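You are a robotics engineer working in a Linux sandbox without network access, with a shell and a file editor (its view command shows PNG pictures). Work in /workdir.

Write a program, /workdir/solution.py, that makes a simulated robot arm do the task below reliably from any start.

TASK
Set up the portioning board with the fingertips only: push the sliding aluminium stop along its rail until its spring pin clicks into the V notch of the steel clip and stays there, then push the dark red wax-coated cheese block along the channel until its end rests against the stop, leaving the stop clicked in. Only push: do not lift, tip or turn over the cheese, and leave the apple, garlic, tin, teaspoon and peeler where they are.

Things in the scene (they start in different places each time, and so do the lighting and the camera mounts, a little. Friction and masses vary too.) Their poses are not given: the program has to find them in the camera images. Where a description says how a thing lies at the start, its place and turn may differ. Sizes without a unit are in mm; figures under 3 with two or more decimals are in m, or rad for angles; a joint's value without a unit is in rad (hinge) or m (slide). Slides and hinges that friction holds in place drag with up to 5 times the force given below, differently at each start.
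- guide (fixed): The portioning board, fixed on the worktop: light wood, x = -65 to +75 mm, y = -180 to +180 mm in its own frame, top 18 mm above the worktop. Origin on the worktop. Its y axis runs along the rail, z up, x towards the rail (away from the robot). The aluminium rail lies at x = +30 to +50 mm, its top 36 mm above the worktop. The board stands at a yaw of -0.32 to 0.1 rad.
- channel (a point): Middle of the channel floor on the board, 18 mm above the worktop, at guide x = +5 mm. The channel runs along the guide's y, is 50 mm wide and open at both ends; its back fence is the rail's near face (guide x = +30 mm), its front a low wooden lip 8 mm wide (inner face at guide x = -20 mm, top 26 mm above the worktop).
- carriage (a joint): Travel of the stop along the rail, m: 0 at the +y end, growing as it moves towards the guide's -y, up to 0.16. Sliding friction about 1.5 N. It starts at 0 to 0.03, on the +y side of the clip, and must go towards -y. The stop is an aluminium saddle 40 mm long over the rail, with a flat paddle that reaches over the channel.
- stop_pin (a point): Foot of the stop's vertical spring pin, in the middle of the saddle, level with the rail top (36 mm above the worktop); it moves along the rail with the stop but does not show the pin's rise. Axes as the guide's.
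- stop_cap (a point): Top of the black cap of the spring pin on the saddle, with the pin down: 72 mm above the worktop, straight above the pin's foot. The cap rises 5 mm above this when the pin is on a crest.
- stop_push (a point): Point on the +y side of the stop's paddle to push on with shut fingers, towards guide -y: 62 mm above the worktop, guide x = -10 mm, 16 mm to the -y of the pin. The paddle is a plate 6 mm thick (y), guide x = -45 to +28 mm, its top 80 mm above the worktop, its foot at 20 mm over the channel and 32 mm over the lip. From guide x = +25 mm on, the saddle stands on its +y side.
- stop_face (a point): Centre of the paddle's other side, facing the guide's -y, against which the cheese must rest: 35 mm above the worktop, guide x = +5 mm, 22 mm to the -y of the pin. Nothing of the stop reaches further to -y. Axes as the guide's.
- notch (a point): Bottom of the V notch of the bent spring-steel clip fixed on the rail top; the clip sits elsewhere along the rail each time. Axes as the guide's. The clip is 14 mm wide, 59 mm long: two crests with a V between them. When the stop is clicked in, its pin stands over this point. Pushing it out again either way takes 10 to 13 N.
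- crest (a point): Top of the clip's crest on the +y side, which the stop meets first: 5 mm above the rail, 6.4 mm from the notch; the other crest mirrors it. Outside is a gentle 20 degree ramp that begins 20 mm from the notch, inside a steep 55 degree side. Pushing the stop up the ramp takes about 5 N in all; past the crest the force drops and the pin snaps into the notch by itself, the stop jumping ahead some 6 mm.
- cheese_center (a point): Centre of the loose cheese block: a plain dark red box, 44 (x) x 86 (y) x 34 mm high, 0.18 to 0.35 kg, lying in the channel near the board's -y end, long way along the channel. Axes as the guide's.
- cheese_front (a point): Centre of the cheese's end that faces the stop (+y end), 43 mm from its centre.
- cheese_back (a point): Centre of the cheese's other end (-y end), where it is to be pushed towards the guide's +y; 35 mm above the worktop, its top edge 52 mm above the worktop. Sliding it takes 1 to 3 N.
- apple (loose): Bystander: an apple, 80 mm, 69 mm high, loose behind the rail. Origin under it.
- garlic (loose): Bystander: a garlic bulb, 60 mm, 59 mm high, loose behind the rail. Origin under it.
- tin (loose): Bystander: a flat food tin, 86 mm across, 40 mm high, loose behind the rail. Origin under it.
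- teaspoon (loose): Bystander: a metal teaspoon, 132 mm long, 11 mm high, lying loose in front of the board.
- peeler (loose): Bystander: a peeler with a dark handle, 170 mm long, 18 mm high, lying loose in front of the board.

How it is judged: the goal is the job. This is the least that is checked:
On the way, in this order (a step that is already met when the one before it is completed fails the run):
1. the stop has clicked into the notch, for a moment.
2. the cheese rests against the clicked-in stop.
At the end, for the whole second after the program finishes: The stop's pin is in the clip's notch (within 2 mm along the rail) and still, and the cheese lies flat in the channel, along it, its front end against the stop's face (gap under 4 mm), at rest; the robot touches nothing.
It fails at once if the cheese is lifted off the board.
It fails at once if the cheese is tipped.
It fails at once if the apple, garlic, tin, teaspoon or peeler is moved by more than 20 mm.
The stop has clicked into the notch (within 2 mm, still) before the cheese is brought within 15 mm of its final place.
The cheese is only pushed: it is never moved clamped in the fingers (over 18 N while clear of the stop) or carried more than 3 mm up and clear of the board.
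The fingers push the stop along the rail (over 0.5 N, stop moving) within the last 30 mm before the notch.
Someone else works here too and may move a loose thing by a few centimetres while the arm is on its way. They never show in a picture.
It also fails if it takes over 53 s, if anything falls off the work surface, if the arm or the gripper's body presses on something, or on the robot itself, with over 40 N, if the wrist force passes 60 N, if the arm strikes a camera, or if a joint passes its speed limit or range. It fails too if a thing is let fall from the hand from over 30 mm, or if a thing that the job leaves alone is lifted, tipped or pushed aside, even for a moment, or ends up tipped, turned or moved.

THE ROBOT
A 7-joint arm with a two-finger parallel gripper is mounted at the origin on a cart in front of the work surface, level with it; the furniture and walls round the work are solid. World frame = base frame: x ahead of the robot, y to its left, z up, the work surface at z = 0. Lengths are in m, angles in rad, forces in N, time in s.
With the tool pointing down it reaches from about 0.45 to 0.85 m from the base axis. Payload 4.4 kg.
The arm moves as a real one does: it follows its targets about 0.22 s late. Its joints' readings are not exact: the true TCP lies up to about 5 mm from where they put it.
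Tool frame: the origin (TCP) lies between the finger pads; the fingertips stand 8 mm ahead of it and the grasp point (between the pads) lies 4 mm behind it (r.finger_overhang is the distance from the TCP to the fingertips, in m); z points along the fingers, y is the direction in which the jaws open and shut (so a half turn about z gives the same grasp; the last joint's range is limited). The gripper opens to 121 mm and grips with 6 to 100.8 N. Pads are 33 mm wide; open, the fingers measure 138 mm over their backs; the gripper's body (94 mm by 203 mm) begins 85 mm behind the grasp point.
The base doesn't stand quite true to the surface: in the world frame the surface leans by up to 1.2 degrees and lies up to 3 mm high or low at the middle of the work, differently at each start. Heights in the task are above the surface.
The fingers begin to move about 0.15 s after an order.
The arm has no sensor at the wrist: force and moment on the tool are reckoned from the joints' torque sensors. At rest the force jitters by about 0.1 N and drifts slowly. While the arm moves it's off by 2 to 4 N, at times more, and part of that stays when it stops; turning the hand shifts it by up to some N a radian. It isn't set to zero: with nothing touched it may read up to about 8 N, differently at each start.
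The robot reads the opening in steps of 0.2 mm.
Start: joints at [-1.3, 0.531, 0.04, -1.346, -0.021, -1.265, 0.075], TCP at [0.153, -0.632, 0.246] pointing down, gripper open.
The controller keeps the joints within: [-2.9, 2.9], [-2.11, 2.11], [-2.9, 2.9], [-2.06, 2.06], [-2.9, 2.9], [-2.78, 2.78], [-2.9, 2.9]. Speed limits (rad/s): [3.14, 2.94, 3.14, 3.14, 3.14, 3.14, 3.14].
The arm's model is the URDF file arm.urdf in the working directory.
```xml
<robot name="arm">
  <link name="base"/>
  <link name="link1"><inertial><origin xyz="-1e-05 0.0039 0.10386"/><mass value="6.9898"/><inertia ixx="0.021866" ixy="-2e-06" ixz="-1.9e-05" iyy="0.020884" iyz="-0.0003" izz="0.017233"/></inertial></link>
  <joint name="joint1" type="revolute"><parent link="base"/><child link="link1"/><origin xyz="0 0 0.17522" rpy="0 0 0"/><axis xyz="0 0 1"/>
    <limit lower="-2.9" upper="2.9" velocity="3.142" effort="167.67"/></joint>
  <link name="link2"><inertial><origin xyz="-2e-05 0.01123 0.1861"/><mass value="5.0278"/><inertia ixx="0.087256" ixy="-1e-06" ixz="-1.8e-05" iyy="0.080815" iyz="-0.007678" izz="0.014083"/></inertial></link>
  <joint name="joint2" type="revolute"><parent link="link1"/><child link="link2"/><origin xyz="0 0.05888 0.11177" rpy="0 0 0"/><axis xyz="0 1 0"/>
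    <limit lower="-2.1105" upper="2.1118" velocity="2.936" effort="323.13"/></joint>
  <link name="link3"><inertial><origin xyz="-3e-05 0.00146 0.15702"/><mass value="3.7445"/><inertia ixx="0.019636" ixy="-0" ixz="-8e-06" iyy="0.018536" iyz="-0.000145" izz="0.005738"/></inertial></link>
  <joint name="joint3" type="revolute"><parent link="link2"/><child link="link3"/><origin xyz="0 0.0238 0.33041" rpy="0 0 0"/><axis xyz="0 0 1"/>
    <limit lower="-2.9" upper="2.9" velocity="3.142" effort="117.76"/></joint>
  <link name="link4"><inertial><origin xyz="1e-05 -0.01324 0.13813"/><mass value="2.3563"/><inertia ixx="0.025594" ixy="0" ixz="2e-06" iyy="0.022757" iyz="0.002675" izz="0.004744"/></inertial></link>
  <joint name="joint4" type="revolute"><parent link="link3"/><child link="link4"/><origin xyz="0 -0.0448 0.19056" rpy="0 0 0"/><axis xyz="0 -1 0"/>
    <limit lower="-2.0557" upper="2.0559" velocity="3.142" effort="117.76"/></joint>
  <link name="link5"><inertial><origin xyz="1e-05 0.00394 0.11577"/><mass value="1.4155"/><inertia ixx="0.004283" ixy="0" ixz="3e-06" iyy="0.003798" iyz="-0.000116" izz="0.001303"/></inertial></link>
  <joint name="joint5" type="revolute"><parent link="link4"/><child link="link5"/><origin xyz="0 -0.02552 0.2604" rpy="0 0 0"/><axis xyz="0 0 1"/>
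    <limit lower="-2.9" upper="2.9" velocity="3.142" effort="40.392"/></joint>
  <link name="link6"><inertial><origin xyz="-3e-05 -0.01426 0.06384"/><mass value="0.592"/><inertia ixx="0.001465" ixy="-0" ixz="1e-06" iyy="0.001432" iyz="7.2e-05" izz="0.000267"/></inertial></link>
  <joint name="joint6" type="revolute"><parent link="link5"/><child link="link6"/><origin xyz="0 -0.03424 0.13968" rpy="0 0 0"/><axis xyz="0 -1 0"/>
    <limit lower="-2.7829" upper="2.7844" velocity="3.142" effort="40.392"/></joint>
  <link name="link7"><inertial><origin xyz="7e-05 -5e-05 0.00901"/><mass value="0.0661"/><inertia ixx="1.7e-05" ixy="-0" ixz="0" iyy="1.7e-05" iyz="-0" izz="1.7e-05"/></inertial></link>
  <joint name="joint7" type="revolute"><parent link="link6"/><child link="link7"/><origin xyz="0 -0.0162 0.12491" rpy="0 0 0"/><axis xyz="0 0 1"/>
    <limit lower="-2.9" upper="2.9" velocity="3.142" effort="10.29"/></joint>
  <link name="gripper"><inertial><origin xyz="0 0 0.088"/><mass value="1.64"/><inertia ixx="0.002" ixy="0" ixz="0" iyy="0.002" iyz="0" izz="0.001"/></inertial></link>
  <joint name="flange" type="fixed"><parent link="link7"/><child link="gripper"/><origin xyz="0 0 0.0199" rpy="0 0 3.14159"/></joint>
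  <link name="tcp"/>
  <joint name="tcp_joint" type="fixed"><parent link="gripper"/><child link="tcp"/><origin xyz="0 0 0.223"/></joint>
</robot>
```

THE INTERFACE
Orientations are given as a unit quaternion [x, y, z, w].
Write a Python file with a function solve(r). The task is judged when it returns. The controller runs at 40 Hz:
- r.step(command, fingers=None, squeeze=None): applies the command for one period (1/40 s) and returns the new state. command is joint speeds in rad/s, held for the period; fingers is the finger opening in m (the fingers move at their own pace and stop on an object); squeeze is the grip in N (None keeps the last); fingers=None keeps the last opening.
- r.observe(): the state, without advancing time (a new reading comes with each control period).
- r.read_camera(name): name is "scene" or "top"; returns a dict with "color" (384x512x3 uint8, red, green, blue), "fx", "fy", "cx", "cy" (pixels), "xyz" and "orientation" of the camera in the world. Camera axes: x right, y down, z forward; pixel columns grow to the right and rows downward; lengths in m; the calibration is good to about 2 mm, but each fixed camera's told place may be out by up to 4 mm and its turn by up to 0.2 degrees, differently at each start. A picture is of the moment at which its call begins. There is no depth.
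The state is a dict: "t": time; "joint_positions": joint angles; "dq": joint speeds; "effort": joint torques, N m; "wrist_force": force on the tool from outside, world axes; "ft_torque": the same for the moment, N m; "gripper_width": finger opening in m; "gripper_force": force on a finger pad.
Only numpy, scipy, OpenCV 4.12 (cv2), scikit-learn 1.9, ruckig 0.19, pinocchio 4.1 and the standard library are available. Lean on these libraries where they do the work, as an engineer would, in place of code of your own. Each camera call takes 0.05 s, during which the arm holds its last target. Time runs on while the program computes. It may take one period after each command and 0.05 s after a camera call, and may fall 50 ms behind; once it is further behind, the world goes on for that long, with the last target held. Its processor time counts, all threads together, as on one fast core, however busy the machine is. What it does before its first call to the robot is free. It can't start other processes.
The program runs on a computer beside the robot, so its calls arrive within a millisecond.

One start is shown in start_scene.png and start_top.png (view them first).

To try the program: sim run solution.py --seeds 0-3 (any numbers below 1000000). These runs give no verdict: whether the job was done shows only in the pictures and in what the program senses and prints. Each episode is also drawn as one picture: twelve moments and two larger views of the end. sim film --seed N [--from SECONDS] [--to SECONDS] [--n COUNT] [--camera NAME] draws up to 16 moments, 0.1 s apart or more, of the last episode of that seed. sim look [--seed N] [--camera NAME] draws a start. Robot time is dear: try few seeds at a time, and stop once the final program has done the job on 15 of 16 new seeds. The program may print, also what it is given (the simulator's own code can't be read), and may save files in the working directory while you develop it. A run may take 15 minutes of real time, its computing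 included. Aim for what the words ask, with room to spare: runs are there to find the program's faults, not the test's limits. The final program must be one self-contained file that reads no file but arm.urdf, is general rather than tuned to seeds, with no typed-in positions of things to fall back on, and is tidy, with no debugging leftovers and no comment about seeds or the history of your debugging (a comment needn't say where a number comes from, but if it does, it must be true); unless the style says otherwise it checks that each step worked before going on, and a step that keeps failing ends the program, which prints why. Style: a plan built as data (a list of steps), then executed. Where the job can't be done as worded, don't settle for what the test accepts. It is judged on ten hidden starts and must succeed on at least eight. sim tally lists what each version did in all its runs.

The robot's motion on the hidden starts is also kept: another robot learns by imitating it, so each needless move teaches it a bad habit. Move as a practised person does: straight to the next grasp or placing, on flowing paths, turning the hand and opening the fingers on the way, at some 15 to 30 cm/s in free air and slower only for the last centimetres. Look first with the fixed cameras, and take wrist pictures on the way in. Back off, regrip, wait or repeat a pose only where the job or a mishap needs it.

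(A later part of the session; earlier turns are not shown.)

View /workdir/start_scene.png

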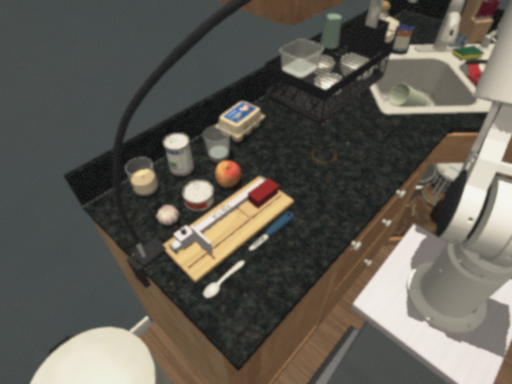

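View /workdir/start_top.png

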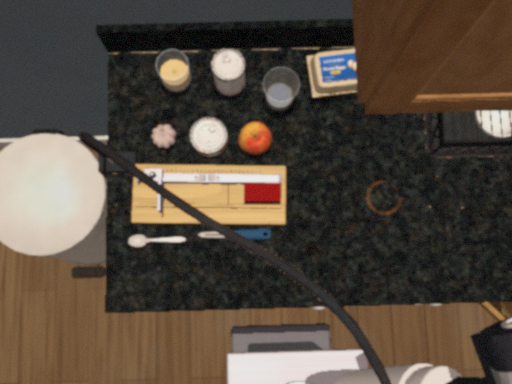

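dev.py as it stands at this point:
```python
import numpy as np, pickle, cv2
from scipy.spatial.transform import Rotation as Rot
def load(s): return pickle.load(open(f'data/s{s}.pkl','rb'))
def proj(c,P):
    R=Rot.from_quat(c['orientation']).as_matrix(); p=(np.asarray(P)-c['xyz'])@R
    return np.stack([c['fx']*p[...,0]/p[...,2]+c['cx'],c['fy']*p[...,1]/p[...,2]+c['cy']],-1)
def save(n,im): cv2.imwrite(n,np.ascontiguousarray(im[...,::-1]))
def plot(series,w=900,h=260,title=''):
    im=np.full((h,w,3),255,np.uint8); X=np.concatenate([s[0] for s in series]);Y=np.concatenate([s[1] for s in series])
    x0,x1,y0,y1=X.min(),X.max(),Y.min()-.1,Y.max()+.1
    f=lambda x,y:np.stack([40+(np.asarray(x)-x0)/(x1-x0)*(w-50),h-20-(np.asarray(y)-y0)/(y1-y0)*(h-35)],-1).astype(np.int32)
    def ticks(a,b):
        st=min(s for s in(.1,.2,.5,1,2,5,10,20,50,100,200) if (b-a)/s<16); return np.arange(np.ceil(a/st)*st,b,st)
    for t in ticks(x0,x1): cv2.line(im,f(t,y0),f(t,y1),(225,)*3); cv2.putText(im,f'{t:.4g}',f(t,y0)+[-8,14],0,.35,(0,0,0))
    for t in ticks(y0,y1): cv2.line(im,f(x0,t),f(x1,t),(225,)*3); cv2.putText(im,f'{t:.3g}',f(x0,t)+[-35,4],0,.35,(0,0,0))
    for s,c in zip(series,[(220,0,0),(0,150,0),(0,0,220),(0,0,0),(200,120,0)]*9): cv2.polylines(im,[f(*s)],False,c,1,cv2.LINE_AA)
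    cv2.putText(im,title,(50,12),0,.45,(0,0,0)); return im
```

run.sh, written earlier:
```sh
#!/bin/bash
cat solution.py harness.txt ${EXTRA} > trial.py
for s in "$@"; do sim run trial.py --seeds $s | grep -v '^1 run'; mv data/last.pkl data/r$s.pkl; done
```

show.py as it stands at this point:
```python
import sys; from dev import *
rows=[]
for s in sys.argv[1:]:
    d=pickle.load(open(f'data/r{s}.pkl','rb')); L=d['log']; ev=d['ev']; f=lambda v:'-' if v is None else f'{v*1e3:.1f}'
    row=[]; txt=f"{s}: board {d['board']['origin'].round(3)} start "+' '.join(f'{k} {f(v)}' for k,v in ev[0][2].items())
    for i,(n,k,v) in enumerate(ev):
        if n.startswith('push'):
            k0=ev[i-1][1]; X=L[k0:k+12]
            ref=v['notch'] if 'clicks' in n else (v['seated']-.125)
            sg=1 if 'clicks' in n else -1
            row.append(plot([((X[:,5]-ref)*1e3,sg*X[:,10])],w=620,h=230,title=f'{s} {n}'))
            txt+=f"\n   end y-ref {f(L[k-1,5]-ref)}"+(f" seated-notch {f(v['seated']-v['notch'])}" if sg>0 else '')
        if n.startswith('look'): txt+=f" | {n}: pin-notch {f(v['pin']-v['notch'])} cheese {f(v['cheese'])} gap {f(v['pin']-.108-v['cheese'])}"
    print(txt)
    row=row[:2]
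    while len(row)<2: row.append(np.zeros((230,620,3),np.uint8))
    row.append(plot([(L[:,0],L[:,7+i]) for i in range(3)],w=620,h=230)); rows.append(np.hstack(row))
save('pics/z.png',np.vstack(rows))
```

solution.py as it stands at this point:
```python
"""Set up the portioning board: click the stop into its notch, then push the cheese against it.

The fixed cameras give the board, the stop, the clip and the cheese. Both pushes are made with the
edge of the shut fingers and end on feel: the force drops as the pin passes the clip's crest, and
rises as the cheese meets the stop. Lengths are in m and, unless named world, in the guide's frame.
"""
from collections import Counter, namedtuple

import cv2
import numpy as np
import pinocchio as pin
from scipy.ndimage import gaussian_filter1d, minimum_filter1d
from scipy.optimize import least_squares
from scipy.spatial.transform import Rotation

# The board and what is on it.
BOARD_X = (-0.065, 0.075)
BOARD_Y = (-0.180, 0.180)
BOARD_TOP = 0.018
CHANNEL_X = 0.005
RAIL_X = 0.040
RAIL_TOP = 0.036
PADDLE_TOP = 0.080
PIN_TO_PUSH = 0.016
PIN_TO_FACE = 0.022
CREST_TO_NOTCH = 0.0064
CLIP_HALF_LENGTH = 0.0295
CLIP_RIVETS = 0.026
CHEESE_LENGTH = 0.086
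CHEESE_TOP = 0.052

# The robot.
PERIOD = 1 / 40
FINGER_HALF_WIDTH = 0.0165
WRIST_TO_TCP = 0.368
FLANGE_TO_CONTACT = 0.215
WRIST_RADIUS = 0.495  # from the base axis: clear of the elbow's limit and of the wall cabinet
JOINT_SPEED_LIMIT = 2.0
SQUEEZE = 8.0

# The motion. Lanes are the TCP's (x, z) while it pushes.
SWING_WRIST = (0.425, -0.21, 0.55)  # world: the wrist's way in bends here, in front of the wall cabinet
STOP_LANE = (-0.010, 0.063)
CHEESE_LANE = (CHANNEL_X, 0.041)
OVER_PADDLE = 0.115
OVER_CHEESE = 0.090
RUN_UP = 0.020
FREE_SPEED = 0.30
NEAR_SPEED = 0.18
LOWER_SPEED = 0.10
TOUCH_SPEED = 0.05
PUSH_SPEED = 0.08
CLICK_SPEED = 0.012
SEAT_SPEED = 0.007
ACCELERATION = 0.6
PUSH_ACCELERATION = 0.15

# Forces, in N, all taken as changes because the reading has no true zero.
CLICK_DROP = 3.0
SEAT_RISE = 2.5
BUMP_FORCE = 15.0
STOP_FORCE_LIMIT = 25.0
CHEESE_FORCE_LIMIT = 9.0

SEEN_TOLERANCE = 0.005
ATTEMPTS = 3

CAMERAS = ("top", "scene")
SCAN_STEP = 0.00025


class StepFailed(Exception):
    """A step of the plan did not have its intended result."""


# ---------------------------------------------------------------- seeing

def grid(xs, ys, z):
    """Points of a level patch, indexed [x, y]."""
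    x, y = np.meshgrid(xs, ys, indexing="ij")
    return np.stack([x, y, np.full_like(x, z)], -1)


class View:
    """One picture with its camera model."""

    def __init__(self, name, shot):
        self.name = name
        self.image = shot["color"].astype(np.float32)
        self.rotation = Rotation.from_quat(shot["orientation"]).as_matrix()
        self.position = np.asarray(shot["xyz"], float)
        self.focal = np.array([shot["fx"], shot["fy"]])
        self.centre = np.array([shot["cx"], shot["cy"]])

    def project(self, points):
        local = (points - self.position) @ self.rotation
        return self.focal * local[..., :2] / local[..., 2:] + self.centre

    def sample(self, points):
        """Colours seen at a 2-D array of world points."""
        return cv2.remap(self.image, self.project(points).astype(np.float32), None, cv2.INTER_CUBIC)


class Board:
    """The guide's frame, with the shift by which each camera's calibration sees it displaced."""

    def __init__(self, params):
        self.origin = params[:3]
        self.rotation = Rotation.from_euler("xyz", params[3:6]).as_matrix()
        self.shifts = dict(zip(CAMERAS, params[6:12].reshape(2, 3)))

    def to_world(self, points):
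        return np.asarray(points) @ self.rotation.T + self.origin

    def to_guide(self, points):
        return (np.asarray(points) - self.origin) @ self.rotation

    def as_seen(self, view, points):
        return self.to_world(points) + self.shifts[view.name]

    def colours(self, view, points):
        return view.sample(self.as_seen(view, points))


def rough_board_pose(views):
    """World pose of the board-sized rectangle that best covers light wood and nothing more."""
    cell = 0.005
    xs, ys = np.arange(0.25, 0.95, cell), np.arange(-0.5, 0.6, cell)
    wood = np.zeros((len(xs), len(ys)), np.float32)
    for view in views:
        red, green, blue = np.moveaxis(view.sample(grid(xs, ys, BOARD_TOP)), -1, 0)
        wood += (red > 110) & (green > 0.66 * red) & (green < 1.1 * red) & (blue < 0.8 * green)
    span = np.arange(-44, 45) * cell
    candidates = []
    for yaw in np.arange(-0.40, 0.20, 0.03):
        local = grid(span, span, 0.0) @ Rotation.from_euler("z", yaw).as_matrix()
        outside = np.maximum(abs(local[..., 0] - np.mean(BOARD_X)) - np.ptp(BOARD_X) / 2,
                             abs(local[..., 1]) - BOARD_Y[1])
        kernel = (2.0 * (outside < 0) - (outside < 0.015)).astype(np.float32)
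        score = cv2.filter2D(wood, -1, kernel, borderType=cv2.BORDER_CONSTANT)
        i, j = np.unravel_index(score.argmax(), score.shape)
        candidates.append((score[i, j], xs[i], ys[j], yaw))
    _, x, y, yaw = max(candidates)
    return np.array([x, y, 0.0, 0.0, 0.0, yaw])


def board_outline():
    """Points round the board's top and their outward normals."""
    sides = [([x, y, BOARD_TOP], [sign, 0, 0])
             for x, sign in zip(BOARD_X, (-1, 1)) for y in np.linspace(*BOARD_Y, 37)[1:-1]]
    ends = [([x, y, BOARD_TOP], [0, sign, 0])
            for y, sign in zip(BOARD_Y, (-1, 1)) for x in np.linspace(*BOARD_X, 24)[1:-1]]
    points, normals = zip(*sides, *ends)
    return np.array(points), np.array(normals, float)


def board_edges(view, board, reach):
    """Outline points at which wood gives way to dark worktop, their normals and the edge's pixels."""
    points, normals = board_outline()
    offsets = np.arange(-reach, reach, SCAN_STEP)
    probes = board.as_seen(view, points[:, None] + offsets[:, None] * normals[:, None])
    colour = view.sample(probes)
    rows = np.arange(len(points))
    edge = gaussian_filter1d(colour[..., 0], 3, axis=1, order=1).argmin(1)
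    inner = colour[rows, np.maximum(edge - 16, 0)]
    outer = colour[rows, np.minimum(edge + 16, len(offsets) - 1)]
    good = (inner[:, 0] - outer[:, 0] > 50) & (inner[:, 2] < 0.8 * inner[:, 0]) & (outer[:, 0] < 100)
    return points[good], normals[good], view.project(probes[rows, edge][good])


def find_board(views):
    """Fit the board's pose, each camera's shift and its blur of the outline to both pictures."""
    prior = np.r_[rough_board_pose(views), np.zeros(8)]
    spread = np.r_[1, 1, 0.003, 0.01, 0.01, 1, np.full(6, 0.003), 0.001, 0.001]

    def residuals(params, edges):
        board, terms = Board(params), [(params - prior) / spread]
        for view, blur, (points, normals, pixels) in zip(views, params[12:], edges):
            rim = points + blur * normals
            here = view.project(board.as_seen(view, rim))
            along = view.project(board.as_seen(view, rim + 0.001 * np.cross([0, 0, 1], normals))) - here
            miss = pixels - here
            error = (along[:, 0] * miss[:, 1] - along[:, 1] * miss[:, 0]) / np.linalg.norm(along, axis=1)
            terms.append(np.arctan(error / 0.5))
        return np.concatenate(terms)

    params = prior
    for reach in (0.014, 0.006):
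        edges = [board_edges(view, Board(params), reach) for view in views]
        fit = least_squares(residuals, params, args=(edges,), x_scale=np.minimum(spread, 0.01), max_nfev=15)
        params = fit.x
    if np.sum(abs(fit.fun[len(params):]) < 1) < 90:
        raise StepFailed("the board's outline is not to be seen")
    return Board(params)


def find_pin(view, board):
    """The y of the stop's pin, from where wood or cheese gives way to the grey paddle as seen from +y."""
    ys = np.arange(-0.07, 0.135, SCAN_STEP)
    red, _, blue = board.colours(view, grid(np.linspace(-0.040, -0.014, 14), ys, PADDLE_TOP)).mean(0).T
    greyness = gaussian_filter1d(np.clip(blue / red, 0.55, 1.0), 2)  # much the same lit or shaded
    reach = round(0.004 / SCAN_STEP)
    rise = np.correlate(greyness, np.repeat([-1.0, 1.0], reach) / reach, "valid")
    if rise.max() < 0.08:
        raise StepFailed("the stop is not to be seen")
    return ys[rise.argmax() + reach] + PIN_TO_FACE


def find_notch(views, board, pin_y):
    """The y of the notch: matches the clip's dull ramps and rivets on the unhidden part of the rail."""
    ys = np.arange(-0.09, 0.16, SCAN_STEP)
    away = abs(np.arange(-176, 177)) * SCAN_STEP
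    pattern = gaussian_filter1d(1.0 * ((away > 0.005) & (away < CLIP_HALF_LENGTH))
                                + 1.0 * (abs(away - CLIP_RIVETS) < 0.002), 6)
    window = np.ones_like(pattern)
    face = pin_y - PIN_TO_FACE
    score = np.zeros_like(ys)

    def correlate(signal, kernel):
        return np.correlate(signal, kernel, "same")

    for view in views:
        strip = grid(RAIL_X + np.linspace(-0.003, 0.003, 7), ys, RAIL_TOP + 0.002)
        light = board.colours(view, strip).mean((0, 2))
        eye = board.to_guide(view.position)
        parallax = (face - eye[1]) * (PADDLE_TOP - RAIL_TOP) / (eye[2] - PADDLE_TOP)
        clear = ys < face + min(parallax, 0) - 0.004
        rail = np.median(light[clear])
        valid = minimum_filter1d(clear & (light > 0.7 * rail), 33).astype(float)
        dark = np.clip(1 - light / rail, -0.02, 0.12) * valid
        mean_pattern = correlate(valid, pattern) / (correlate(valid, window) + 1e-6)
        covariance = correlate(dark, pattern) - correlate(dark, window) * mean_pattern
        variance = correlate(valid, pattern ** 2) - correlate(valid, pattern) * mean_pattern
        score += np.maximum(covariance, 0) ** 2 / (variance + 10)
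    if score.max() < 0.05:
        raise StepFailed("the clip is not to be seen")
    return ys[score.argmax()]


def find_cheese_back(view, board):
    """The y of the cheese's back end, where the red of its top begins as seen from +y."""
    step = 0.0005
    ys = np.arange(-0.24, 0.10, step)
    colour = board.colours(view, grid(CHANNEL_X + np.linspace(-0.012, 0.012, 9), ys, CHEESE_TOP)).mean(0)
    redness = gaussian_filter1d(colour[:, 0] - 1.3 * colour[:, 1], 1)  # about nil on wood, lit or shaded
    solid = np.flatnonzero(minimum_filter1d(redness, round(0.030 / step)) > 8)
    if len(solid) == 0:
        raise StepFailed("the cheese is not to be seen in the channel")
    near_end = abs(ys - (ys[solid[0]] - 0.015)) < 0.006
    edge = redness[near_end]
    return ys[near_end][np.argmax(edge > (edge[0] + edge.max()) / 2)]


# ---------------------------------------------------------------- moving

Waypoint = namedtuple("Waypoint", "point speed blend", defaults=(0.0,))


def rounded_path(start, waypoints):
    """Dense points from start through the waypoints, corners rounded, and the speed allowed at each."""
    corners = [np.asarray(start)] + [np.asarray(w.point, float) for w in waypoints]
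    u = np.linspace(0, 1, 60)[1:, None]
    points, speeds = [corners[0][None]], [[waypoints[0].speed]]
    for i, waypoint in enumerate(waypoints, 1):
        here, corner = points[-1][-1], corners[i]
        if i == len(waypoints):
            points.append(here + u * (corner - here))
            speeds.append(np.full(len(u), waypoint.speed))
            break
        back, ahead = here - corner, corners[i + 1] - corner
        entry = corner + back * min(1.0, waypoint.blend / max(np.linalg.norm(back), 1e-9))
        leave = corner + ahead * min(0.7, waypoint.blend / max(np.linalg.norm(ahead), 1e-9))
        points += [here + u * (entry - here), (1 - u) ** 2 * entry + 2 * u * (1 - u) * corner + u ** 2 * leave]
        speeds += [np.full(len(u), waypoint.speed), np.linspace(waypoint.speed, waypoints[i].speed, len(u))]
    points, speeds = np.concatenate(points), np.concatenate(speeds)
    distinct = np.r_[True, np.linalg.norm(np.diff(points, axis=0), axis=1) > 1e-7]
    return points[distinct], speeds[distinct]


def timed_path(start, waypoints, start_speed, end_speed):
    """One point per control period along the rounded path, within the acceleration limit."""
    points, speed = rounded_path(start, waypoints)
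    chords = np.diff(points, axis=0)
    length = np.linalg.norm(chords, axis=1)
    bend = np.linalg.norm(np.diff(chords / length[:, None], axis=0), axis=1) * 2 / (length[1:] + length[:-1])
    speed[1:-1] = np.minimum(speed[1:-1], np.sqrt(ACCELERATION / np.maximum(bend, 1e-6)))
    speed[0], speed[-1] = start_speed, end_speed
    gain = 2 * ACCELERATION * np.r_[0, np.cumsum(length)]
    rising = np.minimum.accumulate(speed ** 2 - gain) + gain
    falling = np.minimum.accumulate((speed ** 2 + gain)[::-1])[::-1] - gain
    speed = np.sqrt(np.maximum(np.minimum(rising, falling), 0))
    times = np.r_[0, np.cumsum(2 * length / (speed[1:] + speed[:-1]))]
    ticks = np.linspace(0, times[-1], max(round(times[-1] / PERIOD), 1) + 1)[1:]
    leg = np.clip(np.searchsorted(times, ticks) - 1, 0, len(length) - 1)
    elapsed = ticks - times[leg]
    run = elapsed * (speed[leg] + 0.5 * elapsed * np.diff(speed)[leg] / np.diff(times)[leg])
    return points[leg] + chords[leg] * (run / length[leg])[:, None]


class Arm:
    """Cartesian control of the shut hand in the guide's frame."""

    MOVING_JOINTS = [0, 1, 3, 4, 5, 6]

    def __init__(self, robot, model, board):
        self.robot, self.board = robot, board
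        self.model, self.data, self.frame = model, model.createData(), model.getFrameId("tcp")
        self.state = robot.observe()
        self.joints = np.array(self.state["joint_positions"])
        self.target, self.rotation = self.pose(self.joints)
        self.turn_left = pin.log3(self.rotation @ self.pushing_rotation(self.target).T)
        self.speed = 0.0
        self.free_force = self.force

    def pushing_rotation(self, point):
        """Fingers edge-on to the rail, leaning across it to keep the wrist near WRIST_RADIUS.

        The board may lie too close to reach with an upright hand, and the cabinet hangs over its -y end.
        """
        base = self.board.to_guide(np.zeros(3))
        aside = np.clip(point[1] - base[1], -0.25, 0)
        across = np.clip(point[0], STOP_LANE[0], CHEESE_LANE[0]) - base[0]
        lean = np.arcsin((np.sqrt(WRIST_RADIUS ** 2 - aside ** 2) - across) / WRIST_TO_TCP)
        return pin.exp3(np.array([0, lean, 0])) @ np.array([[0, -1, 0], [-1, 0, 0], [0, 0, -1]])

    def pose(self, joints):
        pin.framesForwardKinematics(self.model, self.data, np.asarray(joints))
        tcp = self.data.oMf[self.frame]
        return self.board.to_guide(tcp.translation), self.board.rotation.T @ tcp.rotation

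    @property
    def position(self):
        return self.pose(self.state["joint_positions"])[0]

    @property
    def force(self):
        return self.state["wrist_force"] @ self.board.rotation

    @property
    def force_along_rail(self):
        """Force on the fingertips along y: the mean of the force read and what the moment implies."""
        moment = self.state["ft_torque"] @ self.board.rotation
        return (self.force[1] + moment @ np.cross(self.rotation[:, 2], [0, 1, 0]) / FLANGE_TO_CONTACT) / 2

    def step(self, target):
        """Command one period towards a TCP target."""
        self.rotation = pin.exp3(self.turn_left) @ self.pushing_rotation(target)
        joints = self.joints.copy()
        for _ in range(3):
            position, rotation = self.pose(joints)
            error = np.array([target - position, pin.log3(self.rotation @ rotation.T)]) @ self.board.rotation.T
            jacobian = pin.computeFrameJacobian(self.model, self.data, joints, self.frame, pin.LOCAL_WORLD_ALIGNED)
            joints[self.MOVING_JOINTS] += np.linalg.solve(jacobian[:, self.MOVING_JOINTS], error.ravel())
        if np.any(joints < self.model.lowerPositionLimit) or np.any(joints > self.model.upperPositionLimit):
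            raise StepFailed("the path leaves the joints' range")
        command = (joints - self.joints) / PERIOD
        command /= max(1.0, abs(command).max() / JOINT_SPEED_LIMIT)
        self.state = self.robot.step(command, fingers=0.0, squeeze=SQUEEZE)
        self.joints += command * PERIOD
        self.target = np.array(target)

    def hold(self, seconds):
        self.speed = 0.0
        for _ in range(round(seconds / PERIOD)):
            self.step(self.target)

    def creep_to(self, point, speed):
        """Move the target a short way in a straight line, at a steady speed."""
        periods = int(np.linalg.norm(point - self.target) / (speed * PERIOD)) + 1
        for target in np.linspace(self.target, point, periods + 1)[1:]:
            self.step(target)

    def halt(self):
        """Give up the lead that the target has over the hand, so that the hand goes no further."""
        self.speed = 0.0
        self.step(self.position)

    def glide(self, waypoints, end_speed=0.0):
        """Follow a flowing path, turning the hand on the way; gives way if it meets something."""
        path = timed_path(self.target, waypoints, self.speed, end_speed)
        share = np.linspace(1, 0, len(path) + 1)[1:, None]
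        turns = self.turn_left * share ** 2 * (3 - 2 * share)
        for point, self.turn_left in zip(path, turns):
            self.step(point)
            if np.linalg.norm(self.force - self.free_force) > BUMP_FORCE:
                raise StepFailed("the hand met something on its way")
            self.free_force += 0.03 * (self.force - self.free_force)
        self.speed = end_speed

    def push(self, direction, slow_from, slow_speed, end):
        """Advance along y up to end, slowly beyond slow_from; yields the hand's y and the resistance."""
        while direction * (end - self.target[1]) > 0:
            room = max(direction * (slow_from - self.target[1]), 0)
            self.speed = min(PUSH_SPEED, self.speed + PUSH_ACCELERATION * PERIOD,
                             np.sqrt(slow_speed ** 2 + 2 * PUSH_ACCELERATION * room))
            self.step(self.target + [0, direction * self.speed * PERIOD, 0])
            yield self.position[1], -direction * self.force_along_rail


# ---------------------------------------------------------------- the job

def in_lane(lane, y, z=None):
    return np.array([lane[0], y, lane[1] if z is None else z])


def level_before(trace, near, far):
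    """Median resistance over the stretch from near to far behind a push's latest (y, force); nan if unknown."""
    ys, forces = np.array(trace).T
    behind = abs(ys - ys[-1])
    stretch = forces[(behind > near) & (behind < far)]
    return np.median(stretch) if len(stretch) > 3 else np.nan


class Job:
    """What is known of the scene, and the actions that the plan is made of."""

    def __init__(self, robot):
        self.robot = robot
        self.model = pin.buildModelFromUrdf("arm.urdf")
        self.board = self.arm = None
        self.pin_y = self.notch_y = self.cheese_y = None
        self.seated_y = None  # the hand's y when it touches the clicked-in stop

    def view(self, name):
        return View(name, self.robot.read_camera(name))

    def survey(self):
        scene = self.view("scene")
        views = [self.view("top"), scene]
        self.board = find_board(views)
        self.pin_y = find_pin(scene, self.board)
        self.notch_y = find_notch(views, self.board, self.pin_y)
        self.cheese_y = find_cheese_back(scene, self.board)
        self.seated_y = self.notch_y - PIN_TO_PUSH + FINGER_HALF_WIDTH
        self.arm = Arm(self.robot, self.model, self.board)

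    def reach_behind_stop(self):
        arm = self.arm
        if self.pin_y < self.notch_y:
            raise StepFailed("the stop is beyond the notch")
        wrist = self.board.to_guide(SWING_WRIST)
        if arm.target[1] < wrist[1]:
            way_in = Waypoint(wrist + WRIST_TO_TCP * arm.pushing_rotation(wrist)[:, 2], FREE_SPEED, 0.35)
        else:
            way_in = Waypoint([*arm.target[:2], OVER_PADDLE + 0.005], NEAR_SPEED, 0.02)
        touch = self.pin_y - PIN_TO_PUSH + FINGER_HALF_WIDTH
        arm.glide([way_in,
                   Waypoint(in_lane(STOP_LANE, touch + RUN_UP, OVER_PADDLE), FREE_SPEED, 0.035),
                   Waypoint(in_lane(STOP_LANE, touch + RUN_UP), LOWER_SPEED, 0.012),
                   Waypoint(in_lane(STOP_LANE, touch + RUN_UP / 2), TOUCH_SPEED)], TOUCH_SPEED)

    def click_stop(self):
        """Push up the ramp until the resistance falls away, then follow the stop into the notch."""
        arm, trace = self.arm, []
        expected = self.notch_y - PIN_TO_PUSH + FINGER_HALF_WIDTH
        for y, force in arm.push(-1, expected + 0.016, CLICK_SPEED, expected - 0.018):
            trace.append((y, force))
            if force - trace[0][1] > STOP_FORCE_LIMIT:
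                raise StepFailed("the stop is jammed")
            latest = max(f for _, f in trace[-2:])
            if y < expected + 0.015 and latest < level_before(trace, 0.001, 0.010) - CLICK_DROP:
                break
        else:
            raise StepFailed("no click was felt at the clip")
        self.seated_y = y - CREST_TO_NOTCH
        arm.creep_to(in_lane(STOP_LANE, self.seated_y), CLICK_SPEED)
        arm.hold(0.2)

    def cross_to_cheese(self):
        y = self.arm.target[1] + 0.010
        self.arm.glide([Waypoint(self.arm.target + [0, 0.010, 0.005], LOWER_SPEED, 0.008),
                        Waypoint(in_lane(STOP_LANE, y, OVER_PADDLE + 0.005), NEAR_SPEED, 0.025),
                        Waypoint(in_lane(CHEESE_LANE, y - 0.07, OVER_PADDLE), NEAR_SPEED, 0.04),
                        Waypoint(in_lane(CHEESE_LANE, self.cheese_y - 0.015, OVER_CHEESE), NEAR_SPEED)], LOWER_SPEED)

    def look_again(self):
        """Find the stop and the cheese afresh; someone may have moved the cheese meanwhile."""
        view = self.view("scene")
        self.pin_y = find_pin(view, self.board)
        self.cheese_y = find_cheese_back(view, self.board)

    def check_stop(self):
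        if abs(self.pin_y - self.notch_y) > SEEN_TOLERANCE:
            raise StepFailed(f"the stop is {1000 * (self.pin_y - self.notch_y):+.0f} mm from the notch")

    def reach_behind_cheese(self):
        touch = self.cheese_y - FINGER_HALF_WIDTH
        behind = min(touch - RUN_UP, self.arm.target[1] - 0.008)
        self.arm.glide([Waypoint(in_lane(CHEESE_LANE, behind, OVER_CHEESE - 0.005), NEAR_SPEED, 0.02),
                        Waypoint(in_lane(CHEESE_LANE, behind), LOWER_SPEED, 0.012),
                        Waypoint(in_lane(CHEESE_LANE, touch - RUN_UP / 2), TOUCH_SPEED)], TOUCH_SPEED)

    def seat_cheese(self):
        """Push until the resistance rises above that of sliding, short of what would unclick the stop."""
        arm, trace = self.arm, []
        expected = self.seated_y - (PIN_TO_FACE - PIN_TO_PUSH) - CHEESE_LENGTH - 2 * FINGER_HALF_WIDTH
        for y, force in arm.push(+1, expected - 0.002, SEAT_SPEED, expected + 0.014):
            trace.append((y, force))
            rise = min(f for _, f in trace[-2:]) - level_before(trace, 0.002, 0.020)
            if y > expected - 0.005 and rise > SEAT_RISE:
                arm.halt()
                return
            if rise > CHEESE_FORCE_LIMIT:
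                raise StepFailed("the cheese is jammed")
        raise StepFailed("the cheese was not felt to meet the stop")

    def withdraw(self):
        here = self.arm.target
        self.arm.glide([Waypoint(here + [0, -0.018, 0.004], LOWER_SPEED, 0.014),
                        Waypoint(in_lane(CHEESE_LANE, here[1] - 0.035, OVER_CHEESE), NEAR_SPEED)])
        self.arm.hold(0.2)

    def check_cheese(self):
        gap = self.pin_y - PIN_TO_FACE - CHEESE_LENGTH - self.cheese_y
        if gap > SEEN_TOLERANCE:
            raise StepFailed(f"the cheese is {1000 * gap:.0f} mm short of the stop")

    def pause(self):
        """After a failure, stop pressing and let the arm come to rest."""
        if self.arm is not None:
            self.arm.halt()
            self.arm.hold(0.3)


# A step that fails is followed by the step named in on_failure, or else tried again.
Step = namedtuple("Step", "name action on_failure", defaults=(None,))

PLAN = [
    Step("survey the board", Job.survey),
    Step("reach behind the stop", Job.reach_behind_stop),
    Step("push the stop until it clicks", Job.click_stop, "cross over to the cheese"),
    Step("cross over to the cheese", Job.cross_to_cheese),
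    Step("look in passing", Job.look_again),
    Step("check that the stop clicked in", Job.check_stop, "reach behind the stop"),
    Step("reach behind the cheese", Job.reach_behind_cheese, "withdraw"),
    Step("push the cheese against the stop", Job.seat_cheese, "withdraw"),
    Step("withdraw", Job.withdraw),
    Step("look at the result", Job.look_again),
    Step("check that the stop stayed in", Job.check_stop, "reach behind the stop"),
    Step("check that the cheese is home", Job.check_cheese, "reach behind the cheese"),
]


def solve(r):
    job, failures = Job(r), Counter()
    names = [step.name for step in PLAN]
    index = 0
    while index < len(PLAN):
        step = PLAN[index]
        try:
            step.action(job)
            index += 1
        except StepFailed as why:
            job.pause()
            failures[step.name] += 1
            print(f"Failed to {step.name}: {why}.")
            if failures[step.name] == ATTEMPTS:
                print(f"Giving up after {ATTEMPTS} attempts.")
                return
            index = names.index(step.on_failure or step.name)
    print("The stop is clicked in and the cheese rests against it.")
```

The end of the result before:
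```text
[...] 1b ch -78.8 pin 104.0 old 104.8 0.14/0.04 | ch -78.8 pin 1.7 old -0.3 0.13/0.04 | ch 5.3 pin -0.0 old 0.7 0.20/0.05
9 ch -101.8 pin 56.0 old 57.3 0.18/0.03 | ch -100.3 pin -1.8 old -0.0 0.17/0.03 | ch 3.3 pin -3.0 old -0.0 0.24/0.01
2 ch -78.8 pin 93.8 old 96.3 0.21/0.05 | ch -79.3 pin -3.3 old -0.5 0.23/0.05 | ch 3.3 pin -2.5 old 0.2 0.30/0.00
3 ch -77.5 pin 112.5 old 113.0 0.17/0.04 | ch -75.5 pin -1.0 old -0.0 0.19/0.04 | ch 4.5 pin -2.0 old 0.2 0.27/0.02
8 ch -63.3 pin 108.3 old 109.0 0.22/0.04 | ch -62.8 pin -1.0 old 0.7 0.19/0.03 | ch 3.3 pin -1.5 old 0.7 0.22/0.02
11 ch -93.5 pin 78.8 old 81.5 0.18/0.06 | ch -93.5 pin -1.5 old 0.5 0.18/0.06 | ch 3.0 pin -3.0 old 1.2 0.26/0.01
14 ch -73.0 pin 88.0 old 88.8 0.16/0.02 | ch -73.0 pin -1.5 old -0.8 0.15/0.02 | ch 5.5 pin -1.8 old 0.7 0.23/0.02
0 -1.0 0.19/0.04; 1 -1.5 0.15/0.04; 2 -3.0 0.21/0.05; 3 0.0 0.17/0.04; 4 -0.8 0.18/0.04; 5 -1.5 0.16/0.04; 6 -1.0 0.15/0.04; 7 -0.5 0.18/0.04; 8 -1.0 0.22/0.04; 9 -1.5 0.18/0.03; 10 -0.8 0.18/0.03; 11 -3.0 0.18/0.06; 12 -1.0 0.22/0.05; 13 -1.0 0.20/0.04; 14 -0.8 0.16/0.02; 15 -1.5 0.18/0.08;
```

```bash
cd /workdir; python - <<'E'
s=open('solution.py').read()
def rep(a,b):
    global s
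    assert a in s,a
    s=s.replace(a,b)
rep("return ys[rise.argmax() + reach] + PIN_TO_FACE","return ys[rise.argmax() + reach] + GLARE + PIN_TO_FACE")
rep("SCAN_STEP = 0.00025\n","SCAN_STEP = 0.00025\nGLARE = 0.0013  # how far the bright paddle spreads past its edge in a picture\n")
rep("SEEN_TOLERANCE = 0.005\n","# The cameras only catch gross misses; the last millimetres are confirmed by feel.\nPIN_TOLERANCE = 0.006\nGAP_TOLERANCE = 0.003\n")
rep("self.notch_y) > SEEN_TOLERANCE","self.notch_y) > PIN_TOLERANCE")
rep("gap > SEEN_TOLERANCE","gap > GAP_TOLERANCE")
open('solution.py','w').write(s)
E
cat > fault.txt <<'E'
_n={'c':0,'s':0}
_rc=Job.reach_behind_cheese; _cs=Job.click_stop
def _bad_cheese(j):
    _n['c']+=1
    if _n['c']==1: j.cheese_y+=0.045; j.arm.glide([Waypoint(in_lane(CHEESE_LANE,j.cheese_y-.015,OVER_CHEESE),.1)])
    _rc(j)
def _bad_click(j):
    _n['s']+=1
    if _n['s']==1:
        for _ in j.arm.push(-1,j.notch_y+.02,.012,j.notch_y+.011): pass
        j.arm.hold(.2); return
    _cs(j)
PLAN[2]=_wrap(PLAN[2]._replace(action=_bad_click)); PLAN[6]=_wrap(PLAN[6]._replace(action=_bad_cheese))
E
EXTRA=fault.txt ./run.sh 5; python show.py 5; python - <<'E'
from dev import *
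o=[]
for s in (3,5):
    L=pickle.load(open(f'data/r{s}.pkl','rb'))['log']; v=np.linalg.norm(L[2:,4:7]-L[:-2,4:7],axis=1)/(L[2:,0]-L[:-2,0])
    m=L[:,5]>-.22
    o.append(np.hstack([plot([(L[1:-1,0],v*100)],h=300,title='cm/s'),plot([(L[m,5]*1e3,L[m,6]*1e3),(L[m,2]*1e3,L[m,3]*1e3)],h=300,title='z vs y')]))
o.append(np.hstack([plot([(L[:,0],L[:,7+i]) for i in range(3)],h=300),plot([(L[:,0],L[:,-1])],h=300,title='grip')]))
save('pics/z.png',np.vstack(o))
E
```

View /workdir/pics/z.png

```text
seed 5: stopped at 16.04 s: the force at the wrist passed 60 N (16.04 s, 0.2 s of it while the program computed)
  peaks (forces smoothed over 0.04 s; joint_speed as a share of its limit): {'wrist_N': 60.65, 'joint_speed': 0.32}
  printed:
    Failed to check that the stop clicked in: the stop is +18 mm from the notch.
seed 5 drawn, picture: /workdir/pics/film_30_5.png
mv: cannot stat 'data/last.pkl': No such file or directory
Traceback (most recent call last):
  File "/workdir/show.py", line 4, in <module>
    d=pickle.load(open(f'data/r{s}.pkl','rb')); L=d['log']; ev=d['ev']; f=lambda v:'-' if v is None else f'{v*1e3:.1f}'
                  ~~~~^^^^^^^^^^^^^^^^^^^^^^^
FileNotFoundError: [Errno 2] No such file or directory: 'data/r5.pkl'
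Traceback (most recent call last):
  File "<stdin>", line 4, in <module>
FileNotFoundError: [Errno 2] No such file or directory: 'data/r5.pkl'
```

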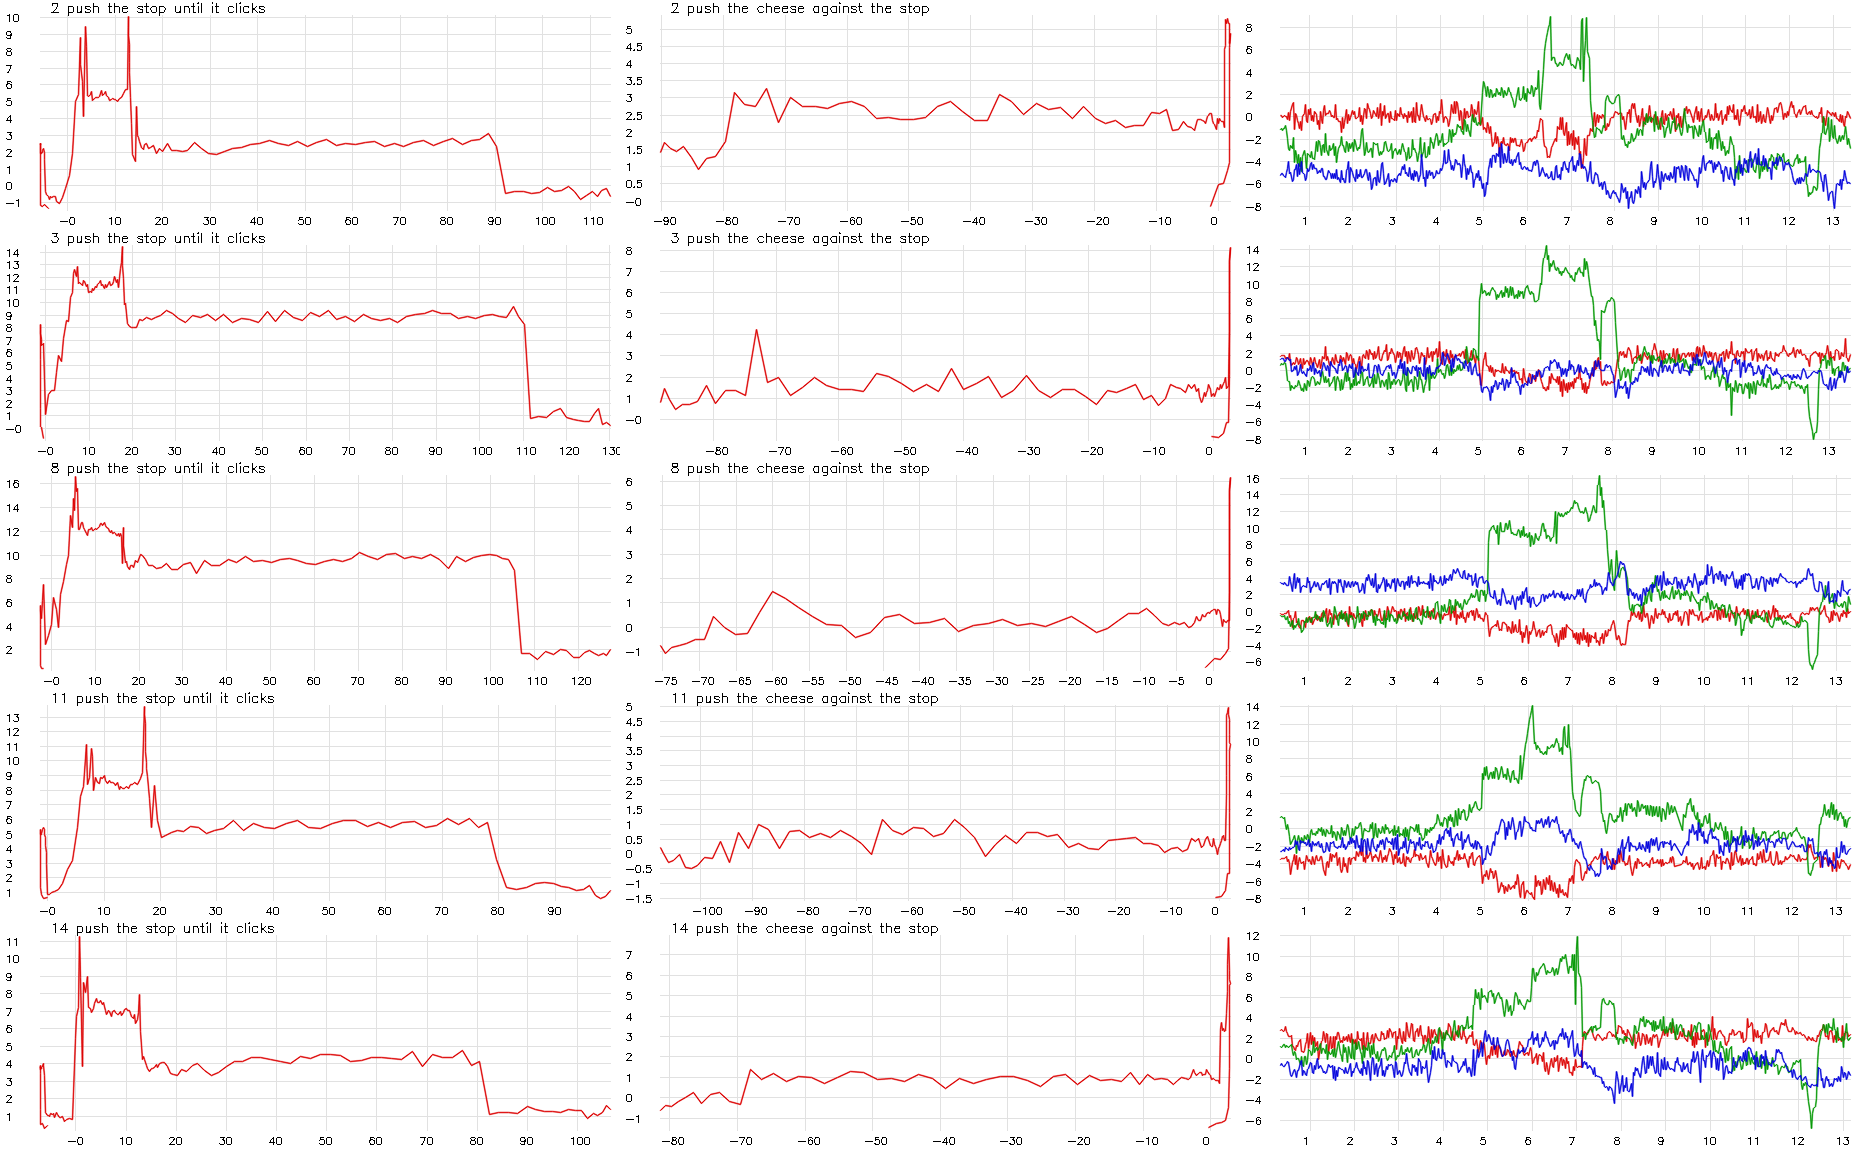

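```bash
cd /workdir; python - <<'E'
s=open('solution.py').read()
def rep(a,b):
    global s
    assert a in s,a
    s=s.replace(a,b)
rep('''                        Waypoint(in_lane(CHEESE_LANE, behind), LOWER_SPEED, 0.012),
''','''                        Waypoint(in_lane(CHEESE_LANE, behind, CHEESE_TOP + 0.018), LOWER_SPEED, 0.002),
                        Waypoint(in_lane(CHEESE_LANE, behind), TOUCH_SPEED, 0.012),
''')
rep("TOUCH_SPEED = 0.05","TOUCH_SPEED = 0.045")
rep('''    def reach_behind_cheese(self):
''','''    def reach_behind_cheese(self):
        """Come down behind the cheese, gently past its top in case it has just been moved."""
''')
rep("BUMP_FORCE = 15.0","BUMP_FORCE = 12.0")
open('solution.py','w').write(s)
E
EXTRA=fault.txt ./run.sh 5; python show.py 5; python - <<'E'
from dev import *
o=[]
for s in (3,5):
    L=pickle.load(open(f'data/r{s}.pkl','rb'))['log']; v=np.linalg.norm(L[2:,4:7]-L[:-2,4:7],axis=1)/(L[2:,0]-L[:-2,0])
    m=L[:,5]>-.22
    o.append(np.hstack([plot([(L[1:-1,0],v*100)],h=300,title='cm/s'),plot([(L[m,5]*1e3,L[m,6]*1e3),(L[m,2]*1e3,L[m,3]*1e3)],h=300,title='z vs y')]))
o.append(np.hstack([plot([(L[:,0],L[:,7+i]) for i in range(3)],h=300),plot([(L[:,0],L[:,-1])],h=300,title='grip')]))
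save('pics/z.png',np.vstack(o))
E
```

View /workdir/pics/z.png

```text
seed 5: stopped at 16.25 s: the force at the wrist passed 60 N (16.25 s, 0.2 s of it while the program computed)
  peaks (forces smoothed over 0.04 s; joint_speed as a share of its limit): {'wrist_N': 60.65, 'joint_speed': 0.32}
  printed:
    Failed to check that the stop clicked in: the stop is +17 mm from the notch.
seed 5 drawn, picture: /workdir/pics/film_31_5.png
mv: cannot stat 'data/last.pkl': No such file or directory
Traceback (most recent call last):
  File "/workdir/show.py", line 4, in <module>
    d=pickle.load(open(f'data/r{s}.pkl','rb')); L=d['log']; ev=d['ev']; f=lambda v:'-' if v is None else f'{v*1e3:.1f}'
                  ~~~~^^^^^^^^^^^^^^^^^^^^^^^
FileNotFoundError: [Errno 2] No such file or directory: 'data/r5.pkl'
Traceback (most recent call last):
  File "<stdin>", line 4, in <module>
FileNotFoundError: [Errno 2] No such file or directory: 'data/r5.pkl'
```

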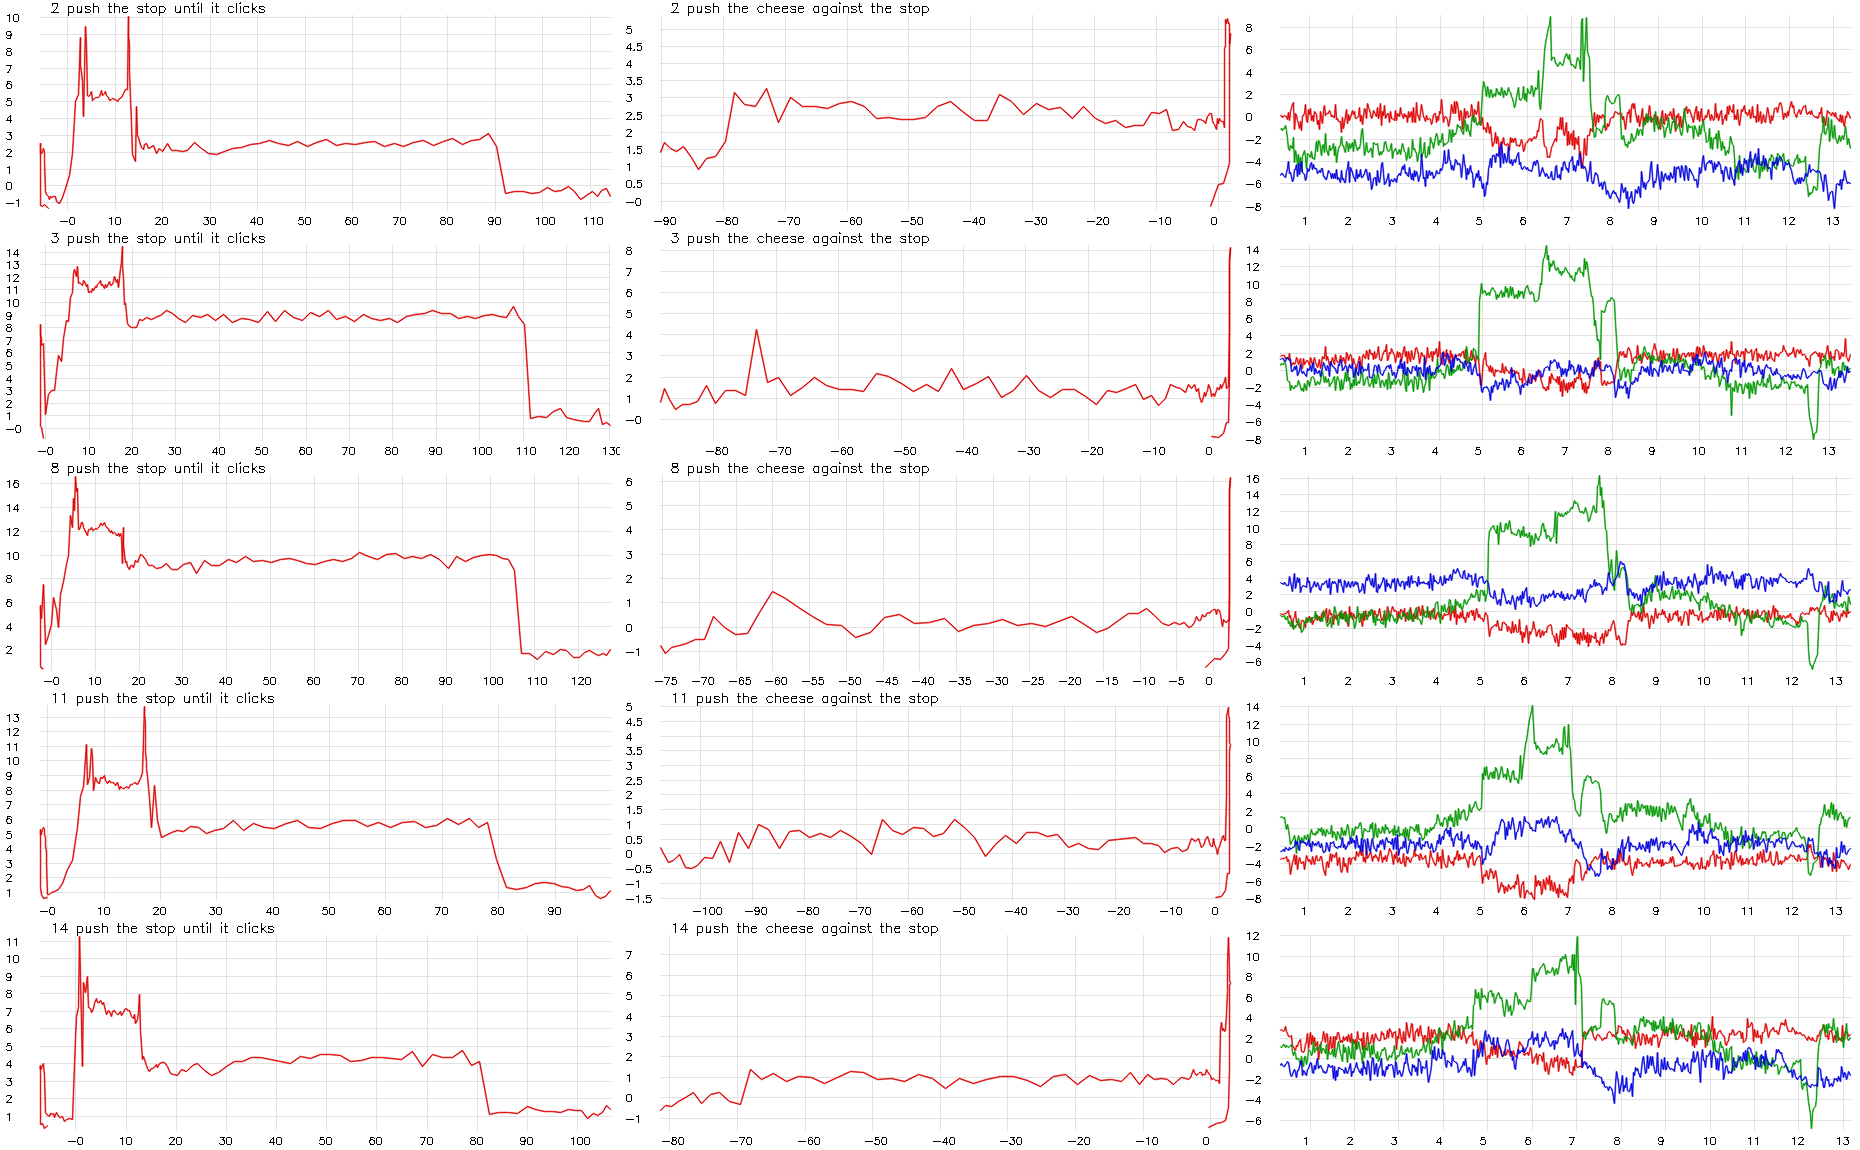

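```bash
cd /workdir; cat > fault2.txt <<'E'
_n={'c':0}
_rc=Job.reach_behind_cheese
def _bad_cheese(j):
    _n['c']+=1
    if _n['c']==1: j.cheese_y+=0.045; j.arm.glide([Waypoint(in_lane(CHEESE_LANE,j.cheese_y-.015,OVER_CHEESE),.1)])
    _rc(j)
PLAN[6]=_wrap(PLAN[6]._replace(action=_bad_cheese))
_st=_R.step
def _s2(s,c,**k):
    st=_st(s,c,**k); l=_log[-1]
    if _n['c']==1 and l[6]<.075 and _n.setdefault('k',0)<45: _n['k']+=1; print(f'{l[0]:.3f} tz {l[3]*1e3:.1f} z {l[6]*1e3:.1f} F',l[7:10].round(1),flush=True)
    return st
_R.step=_s2
E
EXTRA=fault2.txt ./run.sh 5
```

```text
seed 5: stopped at 11.30 s: the force at the wrist passed 60 N (11.3 s, 0.2 s of it while the program computed)
  peaks (forces smoothed over 0.04 s; joint_speed as a share of its limit): {'wrist_N': 60.81, 'joint_speed': 0.32}
  printed:
    10.950 tz 63.4 z 73.3 F [ 2.9 -3.6 -0.2]
    10.975 tz 62.3 z 71.7 F [ 2.3 -3.2 -0.2]
    11.000 tz 61.2 z 70.2 F [ 2.3 -4.1 -1.3]
    11.025 tz 60.1 z 68.7 F [ 2.4 -4.   0.5]
    11.050 tz 58.9 z 67.4 F [ 3.  -3.8  0.8]
    11.075 tz 57.8 z 66.1 F [ 3.  -3.6 -0.2]
    11.100 tz 56.7 z 64.9 F [ 2.7 -3.7  0. ]
    11.125 tz 55.6 z 63.7 F [ 2.1 -4.  -1.2]
    11.150 tz 54.5 z 62.6 F [ 2.3 -3.8 -0.2]
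    11.175 tz 53.4 z 61.5 F [ 2.4 -3.8  0. ]
    11.200 tz 52.2 z 60.4 F [ 3.1 -4.   0.7]
    11.225 tz 51.1 z 59.3 F [ 3.1 -3.8  0.3]
    11.250 tz 50.0 z 58.2 F [ 0.9 -3.3 18.6]
    11.275 tz 48.9 z 57.9 F [-11.5   0.1  80.8]
seed 5 drawn, picture: /workdir/pics/film_32_5.png
mv: cannot stat 'data/last.pkl': No such file or directory
```

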